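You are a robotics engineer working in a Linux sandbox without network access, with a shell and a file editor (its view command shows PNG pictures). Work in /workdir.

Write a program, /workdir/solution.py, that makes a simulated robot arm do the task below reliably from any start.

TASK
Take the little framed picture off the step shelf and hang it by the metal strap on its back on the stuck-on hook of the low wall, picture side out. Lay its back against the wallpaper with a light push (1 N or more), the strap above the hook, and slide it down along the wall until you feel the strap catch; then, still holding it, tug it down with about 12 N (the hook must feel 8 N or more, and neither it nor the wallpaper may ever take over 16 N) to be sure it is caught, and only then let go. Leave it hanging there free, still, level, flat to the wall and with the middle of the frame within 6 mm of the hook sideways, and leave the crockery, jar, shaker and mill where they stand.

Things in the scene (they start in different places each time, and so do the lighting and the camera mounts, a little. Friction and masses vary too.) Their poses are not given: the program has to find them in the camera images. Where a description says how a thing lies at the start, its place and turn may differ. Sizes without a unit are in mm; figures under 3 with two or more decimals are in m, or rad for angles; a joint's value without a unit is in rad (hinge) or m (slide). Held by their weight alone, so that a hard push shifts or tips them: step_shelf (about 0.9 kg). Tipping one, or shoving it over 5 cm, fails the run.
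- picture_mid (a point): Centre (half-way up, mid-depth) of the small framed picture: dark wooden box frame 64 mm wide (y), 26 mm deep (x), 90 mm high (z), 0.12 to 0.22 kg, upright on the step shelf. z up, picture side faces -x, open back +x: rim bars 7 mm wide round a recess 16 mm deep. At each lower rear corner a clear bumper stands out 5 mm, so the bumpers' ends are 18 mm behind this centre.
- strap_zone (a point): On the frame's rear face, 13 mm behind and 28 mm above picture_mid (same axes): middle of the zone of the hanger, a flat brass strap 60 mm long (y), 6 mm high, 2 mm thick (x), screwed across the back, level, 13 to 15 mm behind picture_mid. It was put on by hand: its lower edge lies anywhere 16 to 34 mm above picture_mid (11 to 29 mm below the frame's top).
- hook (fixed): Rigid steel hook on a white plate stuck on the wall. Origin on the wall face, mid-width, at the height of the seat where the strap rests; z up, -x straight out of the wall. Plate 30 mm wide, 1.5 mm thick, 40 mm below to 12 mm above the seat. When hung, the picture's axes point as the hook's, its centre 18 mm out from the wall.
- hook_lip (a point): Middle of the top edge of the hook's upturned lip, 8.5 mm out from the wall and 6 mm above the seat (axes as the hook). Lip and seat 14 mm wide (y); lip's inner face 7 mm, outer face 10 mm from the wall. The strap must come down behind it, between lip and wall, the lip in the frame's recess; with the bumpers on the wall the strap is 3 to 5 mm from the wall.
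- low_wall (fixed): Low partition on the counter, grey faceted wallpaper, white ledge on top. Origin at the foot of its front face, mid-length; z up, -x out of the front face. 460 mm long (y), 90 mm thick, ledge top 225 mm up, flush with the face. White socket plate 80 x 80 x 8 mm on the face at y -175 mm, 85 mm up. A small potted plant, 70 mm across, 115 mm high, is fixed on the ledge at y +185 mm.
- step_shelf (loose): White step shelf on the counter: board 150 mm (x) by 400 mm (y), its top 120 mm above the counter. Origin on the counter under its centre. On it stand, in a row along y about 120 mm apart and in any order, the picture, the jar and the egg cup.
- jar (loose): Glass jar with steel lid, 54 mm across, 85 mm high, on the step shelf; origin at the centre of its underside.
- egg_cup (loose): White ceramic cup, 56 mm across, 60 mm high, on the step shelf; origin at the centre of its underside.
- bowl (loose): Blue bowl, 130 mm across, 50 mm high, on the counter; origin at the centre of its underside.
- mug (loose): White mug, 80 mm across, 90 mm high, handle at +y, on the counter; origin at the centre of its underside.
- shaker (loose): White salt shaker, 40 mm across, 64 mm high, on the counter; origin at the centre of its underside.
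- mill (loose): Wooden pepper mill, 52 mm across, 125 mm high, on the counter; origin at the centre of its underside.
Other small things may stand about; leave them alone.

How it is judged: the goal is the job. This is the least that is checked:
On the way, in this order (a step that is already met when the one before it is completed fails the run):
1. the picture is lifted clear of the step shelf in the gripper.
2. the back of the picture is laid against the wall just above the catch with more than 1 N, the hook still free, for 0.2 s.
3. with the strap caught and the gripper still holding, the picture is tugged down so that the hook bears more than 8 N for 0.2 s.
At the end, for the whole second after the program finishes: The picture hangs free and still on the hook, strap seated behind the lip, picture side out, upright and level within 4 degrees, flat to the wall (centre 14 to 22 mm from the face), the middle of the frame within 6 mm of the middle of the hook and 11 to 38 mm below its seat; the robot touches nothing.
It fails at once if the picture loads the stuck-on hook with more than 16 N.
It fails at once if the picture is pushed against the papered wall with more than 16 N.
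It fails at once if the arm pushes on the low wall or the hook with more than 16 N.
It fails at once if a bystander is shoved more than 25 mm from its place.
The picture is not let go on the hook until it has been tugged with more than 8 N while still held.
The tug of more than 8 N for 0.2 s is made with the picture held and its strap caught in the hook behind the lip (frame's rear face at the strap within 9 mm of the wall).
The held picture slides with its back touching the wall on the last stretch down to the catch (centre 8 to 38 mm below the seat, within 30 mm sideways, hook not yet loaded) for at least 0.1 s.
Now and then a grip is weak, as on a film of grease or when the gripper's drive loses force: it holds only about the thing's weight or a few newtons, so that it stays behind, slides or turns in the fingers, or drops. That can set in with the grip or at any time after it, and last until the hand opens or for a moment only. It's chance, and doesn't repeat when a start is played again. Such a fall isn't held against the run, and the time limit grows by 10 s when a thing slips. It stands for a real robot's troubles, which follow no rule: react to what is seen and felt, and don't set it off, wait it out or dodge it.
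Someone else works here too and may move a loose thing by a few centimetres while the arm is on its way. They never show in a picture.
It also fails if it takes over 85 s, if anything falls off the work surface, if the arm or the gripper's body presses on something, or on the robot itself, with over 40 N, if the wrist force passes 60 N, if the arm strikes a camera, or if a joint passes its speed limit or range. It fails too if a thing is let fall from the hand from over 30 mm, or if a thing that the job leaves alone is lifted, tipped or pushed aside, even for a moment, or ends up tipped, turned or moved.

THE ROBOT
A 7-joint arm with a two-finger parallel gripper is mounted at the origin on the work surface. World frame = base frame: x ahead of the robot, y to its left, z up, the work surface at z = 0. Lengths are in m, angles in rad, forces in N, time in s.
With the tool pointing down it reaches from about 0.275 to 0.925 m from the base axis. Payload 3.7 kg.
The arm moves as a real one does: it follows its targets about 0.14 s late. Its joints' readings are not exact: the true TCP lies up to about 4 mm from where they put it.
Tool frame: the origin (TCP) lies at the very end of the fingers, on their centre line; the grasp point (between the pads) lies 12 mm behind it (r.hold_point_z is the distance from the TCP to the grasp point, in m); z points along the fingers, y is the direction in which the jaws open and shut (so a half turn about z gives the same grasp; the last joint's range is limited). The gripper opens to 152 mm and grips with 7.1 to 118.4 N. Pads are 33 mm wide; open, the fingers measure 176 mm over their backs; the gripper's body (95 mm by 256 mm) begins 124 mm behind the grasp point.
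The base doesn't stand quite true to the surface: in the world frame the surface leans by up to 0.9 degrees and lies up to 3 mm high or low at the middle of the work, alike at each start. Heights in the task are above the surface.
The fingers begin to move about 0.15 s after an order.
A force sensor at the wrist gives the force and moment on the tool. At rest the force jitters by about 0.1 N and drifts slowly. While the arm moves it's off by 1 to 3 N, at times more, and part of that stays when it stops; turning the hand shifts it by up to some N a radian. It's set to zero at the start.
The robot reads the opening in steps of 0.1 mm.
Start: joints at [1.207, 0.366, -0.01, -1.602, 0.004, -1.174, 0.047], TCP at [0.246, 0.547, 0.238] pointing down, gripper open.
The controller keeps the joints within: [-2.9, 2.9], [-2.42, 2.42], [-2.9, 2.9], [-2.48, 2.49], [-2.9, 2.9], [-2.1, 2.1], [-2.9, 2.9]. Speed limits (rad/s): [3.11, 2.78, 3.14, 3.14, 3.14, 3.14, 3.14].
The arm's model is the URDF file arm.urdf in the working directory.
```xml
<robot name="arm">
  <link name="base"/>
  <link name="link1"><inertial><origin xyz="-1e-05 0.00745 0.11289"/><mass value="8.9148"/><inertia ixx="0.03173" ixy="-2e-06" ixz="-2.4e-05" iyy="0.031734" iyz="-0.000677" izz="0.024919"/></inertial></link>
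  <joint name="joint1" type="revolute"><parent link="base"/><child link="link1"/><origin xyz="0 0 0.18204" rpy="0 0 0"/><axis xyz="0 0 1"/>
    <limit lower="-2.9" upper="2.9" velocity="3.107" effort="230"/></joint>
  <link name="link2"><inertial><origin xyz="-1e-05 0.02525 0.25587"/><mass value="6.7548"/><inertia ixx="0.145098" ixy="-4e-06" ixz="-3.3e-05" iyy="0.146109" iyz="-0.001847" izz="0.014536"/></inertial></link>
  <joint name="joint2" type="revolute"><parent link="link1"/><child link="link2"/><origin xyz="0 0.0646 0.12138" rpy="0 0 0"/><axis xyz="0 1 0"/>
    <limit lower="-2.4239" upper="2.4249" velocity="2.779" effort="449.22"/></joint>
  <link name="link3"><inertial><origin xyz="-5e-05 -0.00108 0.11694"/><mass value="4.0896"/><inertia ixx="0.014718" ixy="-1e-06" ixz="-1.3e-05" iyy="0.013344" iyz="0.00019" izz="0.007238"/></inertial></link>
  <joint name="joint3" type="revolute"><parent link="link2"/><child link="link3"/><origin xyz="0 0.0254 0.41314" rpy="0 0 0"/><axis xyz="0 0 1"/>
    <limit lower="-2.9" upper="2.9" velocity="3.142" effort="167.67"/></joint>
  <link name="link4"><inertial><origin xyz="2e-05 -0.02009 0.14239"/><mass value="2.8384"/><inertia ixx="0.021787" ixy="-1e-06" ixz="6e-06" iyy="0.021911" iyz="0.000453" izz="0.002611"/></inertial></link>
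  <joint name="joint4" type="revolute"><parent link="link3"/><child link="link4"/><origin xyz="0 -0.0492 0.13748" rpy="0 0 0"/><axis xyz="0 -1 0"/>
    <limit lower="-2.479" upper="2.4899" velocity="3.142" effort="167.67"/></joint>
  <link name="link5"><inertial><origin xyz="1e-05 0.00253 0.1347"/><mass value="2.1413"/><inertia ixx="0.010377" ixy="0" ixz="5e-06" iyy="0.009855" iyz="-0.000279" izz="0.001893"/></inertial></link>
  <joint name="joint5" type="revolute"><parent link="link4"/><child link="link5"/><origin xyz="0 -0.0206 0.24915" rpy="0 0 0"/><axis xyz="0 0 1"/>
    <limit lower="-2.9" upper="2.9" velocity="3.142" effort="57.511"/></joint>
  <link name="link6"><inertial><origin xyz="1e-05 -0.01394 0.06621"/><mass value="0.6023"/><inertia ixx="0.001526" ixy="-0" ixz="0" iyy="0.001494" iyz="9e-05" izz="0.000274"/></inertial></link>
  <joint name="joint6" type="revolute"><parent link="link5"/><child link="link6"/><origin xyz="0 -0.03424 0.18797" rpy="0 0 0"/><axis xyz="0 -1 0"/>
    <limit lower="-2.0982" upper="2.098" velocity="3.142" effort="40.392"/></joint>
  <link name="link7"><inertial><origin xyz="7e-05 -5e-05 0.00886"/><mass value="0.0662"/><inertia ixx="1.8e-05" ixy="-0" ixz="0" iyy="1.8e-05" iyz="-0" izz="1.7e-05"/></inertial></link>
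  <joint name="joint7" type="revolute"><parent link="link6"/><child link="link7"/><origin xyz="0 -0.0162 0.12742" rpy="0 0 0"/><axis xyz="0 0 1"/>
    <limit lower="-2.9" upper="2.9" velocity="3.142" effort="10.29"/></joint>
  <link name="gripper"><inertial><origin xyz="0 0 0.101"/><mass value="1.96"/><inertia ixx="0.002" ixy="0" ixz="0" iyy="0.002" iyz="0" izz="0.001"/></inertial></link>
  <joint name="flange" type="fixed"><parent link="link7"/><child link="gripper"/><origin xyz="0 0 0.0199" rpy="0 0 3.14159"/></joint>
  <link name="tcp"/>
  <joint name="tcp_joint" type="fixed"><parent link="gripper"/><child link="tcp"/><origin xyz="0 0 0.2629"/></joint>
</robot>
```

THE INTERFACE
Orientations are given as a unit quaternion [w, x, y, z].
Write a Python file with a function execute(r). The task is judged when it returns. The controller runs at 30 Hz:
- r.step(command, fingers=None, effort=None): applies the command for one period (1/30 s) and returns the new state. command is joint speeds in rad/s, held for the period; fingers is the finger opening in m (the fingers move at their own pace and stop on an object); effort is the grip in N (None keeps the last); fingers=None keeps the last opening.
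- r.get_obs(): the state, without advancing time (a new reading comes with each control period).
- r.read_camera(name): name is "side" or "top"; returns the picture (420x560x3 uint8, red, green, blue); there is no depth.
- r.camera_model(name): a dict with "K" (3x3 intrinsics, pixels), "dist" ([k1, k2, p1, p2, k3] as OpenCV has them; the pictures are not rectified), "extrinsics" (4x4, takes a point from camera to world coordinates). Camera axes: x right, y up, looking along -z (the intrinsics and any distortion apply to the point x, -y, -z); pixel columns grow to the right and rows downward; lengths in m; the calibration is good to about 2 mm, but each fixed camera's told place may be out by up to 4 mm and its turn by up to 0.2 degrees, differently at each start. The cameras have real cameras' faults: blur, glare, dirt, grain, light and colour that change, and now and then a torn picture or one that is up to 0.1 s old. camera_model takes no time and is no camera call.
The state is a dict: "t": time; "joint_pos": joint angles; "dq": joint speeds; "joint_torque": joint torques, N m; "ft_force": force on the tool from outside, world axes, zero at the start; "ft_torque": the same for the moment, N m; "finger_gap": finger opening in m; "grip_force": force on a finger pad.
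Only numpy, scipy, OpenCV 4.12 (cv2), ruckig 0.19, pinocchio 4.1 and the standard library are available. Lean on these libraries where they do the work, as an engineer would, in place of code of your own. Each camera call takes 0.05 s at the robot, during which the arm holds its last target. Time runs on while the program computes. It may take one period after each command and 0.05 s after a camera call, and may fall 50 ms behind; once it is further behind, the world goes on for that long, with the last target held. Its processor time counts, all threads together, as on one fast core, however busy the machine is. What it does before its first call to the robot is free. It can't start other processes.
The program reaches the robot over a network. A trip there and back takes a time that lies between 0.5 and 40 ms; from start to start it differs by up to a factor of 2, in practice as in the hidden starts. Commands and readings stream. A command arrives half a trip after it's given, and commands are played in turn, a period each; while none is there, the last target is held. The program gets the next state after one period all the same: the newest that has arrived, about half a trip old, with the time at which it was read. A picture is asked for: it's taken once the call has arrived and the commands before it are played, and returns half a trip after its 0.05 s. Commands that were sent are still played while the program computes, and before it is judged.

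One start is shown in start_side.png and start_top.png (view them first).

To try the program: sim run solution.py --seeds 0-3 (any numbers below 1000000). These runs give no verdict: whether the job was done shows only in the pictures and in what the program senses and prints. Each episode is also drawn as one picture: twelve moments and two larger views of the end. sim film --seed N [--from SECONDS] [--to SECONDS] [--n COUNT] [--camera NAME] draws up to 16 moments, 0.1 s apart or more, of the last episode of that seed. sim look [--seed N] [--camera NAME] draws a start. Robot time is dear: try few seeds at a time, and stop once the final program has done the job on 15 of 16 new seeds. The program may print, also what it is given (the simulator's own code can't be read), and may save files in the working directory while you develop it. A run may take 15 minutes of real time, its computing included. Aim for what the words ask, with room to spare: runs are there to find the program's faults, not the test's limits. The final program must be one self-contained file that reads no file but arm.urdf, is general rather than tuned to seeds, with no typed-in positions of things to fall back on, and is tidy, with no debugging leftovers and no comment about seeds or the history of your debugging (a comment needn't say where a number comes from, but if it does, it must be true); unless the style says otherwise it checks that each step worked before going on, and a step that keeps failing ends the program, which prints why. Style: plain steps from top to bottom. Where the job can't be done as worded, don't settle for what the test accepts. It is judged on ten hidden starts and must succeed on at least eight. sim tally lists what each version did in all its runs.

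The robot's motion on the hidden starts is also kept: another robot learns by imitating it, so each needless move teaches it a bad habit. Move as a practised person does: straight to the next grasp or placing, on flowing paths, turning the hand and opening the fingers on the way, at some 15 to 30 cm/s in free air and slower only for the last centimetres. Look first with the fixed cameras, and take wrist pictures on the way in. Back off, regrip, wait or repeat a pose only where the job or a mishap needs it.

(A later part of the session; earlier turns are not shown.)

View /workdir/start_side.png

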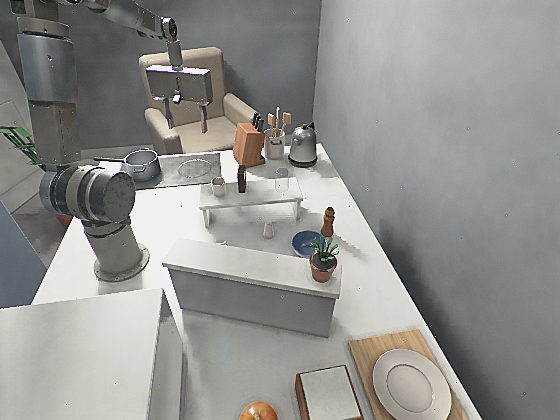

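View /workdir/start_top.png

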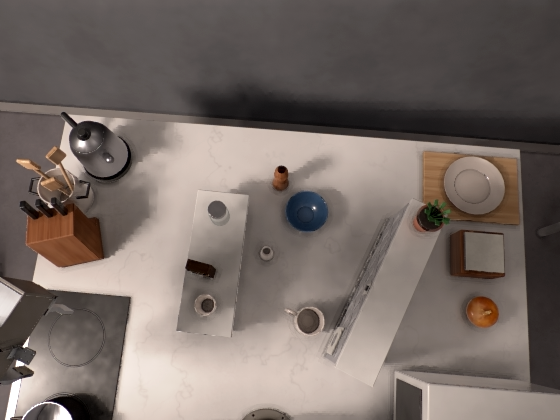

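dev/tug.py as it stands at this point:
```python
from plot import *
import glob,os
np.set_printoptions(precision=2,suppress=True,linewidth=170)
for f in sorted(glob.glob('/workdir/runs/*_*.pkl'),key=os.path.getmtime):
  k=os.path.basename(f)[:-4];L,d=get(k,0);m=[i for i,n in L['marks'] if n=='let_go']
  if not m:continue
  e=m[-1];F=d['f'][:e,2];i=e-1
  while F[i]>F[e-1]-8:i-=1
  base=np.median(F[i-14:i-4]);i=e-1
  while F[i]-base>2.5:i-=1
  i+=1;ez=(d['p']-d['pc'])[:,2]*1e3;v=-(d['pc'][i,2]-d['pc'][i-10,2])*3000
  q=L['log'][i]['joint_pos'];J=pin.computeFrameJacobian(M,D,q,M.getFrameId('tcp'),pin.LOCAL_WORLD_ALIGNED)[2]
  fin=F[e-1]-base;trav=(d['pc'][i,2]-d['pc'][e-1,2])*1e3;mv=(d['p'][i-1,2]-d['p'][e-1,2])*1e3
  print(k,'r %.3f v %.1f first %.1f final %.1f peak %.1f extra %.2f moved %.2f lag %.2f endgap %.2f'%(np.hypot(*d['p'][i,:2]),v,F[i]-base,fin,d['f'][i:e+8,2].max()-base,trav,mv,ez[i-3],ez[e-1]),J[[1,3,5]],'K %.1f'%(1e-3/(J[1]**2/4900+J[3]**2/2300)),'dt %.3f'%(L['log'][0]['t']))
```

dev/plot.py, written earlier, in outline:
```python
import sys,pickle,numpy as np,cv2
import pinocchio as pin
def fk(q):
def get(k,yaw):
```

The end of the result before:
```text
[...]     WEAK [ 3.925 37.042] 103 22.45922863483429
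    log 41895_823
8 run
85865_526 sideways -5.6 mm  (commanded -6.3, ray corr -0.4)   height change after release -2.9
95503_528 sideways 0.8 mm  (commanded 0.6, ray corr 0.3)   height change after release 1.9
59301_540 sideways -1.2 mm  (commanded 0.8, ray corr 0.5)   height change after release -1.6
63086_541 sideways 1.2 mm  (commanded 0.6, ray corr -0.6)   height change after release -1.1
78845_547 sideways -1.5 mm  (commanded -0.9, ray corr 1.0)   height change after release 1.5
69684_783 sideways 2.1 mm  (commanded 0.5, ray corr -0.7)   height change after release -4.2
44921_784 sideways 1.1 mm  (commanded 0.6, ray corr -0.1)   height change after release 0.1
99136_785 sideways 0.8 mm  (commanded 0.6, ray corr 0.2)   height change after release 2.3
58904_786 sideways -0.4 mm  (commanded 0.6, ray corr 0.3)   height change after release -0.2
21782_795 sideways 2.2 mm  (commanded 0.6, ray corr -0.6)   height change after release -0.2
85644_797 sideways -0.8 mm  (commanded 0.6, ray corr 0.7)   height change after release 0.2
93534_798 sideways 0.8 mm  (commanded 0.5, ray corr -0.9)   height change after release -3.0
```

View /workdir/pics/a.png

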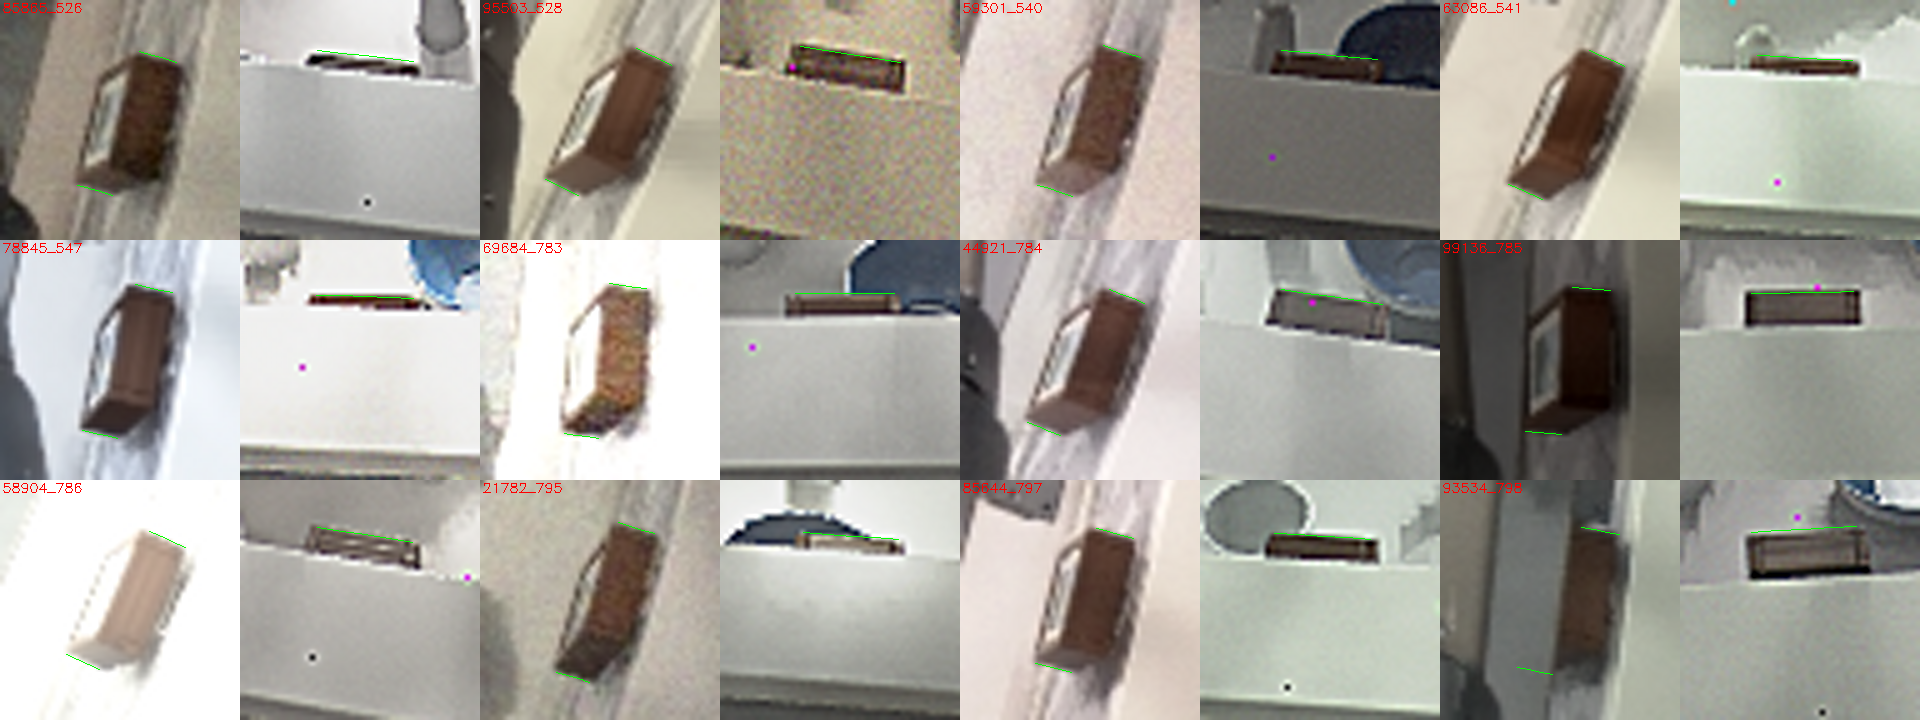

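```bash
cd /workdir/dev; python tug.py; python hand.py >/dev/null; python - <<'E'
from plot import *
np.set_printoptions(precision=2,suppress=True,linewidth=170)
for k,y in(('69684_783',-1.753),('99136_785',-1.752)):
  L,d=get(k,y);e=[i for i,n in L['marks'] if n=='let_go'][-1];s=slice(e-19,e+8)
  print(np.c_[d['t'][s],d['f'][s]-d['f'][e-25],d['m'][s]-d['m'][e-25],(d['p'][s]-d['p'][e])*1e3,(d['pc'][s]-d['p'][e])[:,2]*1e3,d['gf'][s]])
E
```

View /workdir/pics/a.png

```text
85865_526 r 0.494 v 5.0 first 7.1 final 13.9 peak 14.0 extra -0.00 moved 0.14 lag 1.37 endgap 1.38 [-0.49  0.34 -0.  ] K 10.0 dt 0.633
95503_528 r 0.612 v 5.0 first 4.5 final 9.7 peak 10.1 extra 0.24 moved 0.22 lag 1.47 endgap 1.65 [-0.61  0.38 -0.  ] K 7.3 dt 0.625
59301_540 r 0.598 v 5.0 first 2.9 final 10.2 peak 10.9 extra 0.26 moved 0.28 lag 1.46 endgap 1.61 [-0.6   0.37 -0.  ] K 7.6 dt 0.692
63086_541 r 0.567 v 5.0 first 3.3 final 11.5 peak 11.6 extra 0.06 moved 0.27 lag 1.50 endgap 1.45 [-0.56  0.36 -0.01] K 8.3 dt 0.717
78845_547 r 0.594 v 5.0 first 4.8 final 10.8 peak 10.9 extra 0.08 moved 0.22 lag 1.52 endgap 1.56 [-0.59  0.36 -0.  ] K 7.8 dt 0.742
69684_783 r 0.640 v 6.4 first 6.3 final 14.0 peak 14.0 extra 0.00 moved 0.17 lag 1.73 endgap 1.76 [-0.64  0.38  0.  ] K 6.8 dt 0.717
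44921_784 r 0.609 v 6.0 first 5.7 final 11.8 peak 12.0 extra 0.00 moved 0.23 lag 1.70 endgap 1.66 [-0.61  0.38 -0.  ] K 7.3 dt 0.742
99136_785 r 0.583 v 5.7 first 3.7 final 11.0 peak 11.1 extra 0.00 moved 0.29 lag 1.55 endgap 1.45 [-0.58  0.38  0.01] K 7.7 dt 0.667
58904_786 r 0.507 v 4.8 first 6.0 final 11.8 peak 11.9 extra 0.00 moved 0.16 lag 1.44 endgap 1.45 [-0.5   0.35 -0.  ] K 9.5 dt 0.808
21782_795 r 0.711 v 7.0 first 5.9 final 13.1 peak 13.3 extra 0.00 moved 0.19 lag 1.82 endgap 1.86 [-0.71  0.39 -0.01] K 5.9 dt 0.600
85644_797 r 0.500 v 4.7 first 5.9 final 11.3 peak 11.4 extra 0.00 moved 0.17 lag 1.34 endgap 1.33 [-0.5   0.35 -0.01] K 9.7 dt 0.650
93534_798 r 0.602 v 5.8 first 2.6 final 12.2 peak 12.6 extra 0.00 moved 0.33 lag 1.73 endgap 1.60 [-0.6   0.39  0.01] K 7.2 dt 0.750
[[ 12.02   0.76   0.39  -0.14   0.    -0.16  -0.01   0.    -0.01   0.81  -0.91 100.  ]
 [ 12.05   1.04   0.19  -0.29   0.    -0.19  -0.01  -0.01   0.     0.61  -1.12 100.  ]
 [ 12.08   0.98   0.07  -0.41  -0.    -0.21  -0.01  -0.    -0.01   0.39  -1.34 100.  ]
 [ 12.12   0.68   0.08  -0.51   0.    -0.24  -0.02  -0.02  -0.     0.17  -1.55 100.  ]
 [ 12.15  -0.34  -0.96   6.23  -0.25  -0.16  -0.03  -0.01   0.01   0.1   -1.76 100.  ]
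 [ 12.18  -0.5   -1.72   7.96  -0.45  -0.18  -0.06   0.     0.     0.08  -1.76 100.  ]
 [ 12.22  -0.6   -1.77   9.92  -0.5   -0.18  -0.06  -0.    -0.     0.06  -1.76 100.  ]
 [ 12.25  -0.92  -2.11  11.63  -0.56  -0.18  -0.06   0.01   0.01   0.04  -1.76 100.  ]
 [ 12.28  -1.04  -2.3   12.5   -0.65  -0.18  -0.07   0.01   0.01   0.03  -1.76 100.  ]
 [ 12.32  -1.2   -2.62  13.08  -0.71  -0.18  -0.08  -0.     0.02   0.02  -1.76 100.  ]
 [ 12.35  -1.13  -2.65  13.63  -0.73  -0.17  -0.08   0.    -0.     0.01  -1.76 100.  ]
 [ 12.38  -1.23  -2.68  13.71  -0.75  -0.17  -0.08   0.01   0.01   0.01  -1.76 100.  ]
 [ 12.42  -1.18  -2.83  13.8   -0.76  -0.17  -0.09  -0.01   0.01   0.    -1.76 100.  ]
 [ 12.45  -1.29  -2.85  13.82  -0.75  -0.16  -0.08   0.     0.01   0.01  -1.76 100.  ]
 [ 12.48  -1.31  -2.95  13.69  -0.76  -0.17  -0.08   0.     0.02   0.    -1.76 100.  ]
 [ 12.52  -1.24  -2.75  13.87  -0.76  -0.16  -0.08   0.01   0.    -0.01  -1.76 100.  ]
 [ 12.55  -1.1   -2.81  13.98  -0.75  -0.17  -0.09  -0.01   0.02   0.01  -1.76 100.  ]
 [ 12.58  -1.17  -2.79  13.83  -0.76  -0.16  -0.08   0.     0.01   0.01  -1.76 100.  ]
 [ 12.62  -1.33  -2.8   13.94  -0.76  -0.16  -0.08   0.01   0.01  -0.    -1.76 100.  ]
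 [ 12.65  -1.15  -2.84  13.78  -0.76  -0.16  -0.08   0.     0.     0.    -1.76 100.  ]
 [ 12.68  -1.14  -2.88  13.92  -0.76  -0.16  -0.08  -0.01   0.01   0.01  -1.76 100.  ]
 [ 12.72  -1.23  -2.74  13.82  -0.75  -0.16  -0.08  -0.02   0.02   0.    -1.76 100.  ]
 [ 12.75  -1.18  -2.8   13.93  -0.76  -0.16  -0.08  -0.02   0.01   0.    -1.76 100.  ]
 [ 12.78  -1.19  -2.78  13.95  -0.76  -0.16  -0.08   0.     0.01   0.01  -1.76 100.  ]
 [ 12.82   3.68  -0.23   1.37  -0.09  -1.27  -0.11   0.14   0.15  -0.08  -1.76   0.  ]
 [ 12.85   4.68   0.9    1.82   0.06  -1.41  -0.1    0.5    0.54  -0.11  -1.76   0.  ]
 [ 12.88   4.67   0.94   0.57   0.03  -1.38  -0.11   0.7    0.54  -0.27  -1.76   0.  ]]
[[14.54 -0.48 -0.15 -0.1   0.    0.09  0.01 -0.01 -0.03  0.68 -0.87 99.92]
 [14.57 -0.53 -0.17 -0.16 -0.    0.11  0.01 -0.   -0.04  0.49 -1.06 99.92]
 [14.61 -0.59  0.03 -0.19  0.    0.12  0.02  0.01 -0.03  0.3  -1.25 99.92]
 [14.64 -1.22 -0.53  3.48 -0.14  0.21  0.01  0.   -0.03  0.14 -1.44 99.92]
 [14.68 -2.05 -1.12  6.78 -0.29  0.3   0.    0.01 -0.01  0.09 -1.44 99.92]
 [14.71 -2.23 -1.49  7.93 -0.4   0.29 -0.01  0.02 -0.01  0.08 -1.44 99.92]
 [14.74 -2.43 -1.46  9.31 -0.39  0.3  -0.01  0.02 -0.02  0.05 -1.44 99.92]
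 [14.78 -2.64 -1.69  9.9  -0.44  0.3  -0.    0.01 -0.03  0.02 -1.44 99.92]
 [14.81 -2.79 -1.87 10.42 -0.49  0.3  -0.01  0.02 -0.02  0.04 -1.44 99.92]
 [14.84 -2.77 -2.1  10.71 -0.51  0.31 -0.02  0.01 -0.02  0.02 -1.44 99.92]
 [14.88 -2.87 -1.95 10.65 -0.49  0.37 -0.01  0.02 -0.01  0.02 -1.44 99.92]
 [14.91 -2.73 -1.95 10.53 -0.49  0.29 -0.02  0.01 -0.    0.01 -1.44 99.92]
 [14.94 -2.62 -1.83 10.78 -0.5   0.24 -0.02 -0.01 -0.    0.   -1.44 99.92]
 [14.97 -2.56 -1.86 10.74 -0.49  0.25 -0.01 -0.   -0.01  0.01 -1.44 99.92]
 [15.01 -2.58 -1.78 10.75 -0.49  0.25 -0.02 -0.01 -0.01  0.01 -1.44 99.92]
 [15.04 -2.58 -1.69 10.8  -0.49  0.25 -0.02 -0.01 -0.01  0.   -1.44 99.92]
 [15.07 -2.54 -1.73 10.61 -0.49  0.25 -0.02 -0.01 -0.01  0.01 -1.44 99.92]
 [15.11 -2.62 -1.79 10.66 -0.49  0.26 -0.02  0.   -0.01  0.02 -1.44 99.92]
 [15.14 -2.57 -1.72 10.72 -0.48  0.25 -0.02 -0.01 -0.01  0.01 -1.44 99.92]
 [15.18 -2.61 -1.62 10.69 -0.49  0.25 -0.02  0.    0.    0.   -1.44 99.92]
 [15.21 -2.59 -1.76 10.68 -0.49  0.25 -0.02  0.   -0.01  0.   -1.44 99.92]
 [15.24 -2.49 -1.86 10.72 -0.49  0.25 -0.01  0.01 -0.01  0.02 -1.44 99.92]
 [15.28 -2.7  -1.73 10.72 -0.49  0.25 -0.02  0.   -0.01  0.01 -1.44 99.92]
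 [15.31 -2.58 -1.82 10.73 -0.49  0.26 -0.02 -0.01 -0.    0.01 -1.44 99.92]
 [15.34  1.52 -0.11  0.89 -0.   -0.74 -0.06  0.12  0.17 -0.05 -1.44  0.  ]
 [15.38  2.7   0.34  1.64  0.05 -0.89 -0.06  0.46  0.65  0.05 -1.44  0.  ]
 [15.41  2.08  0.32  0.53  0.02 -0.8  -0.06  0.53  0.9   0.04 -1.44  0.  ]]
```

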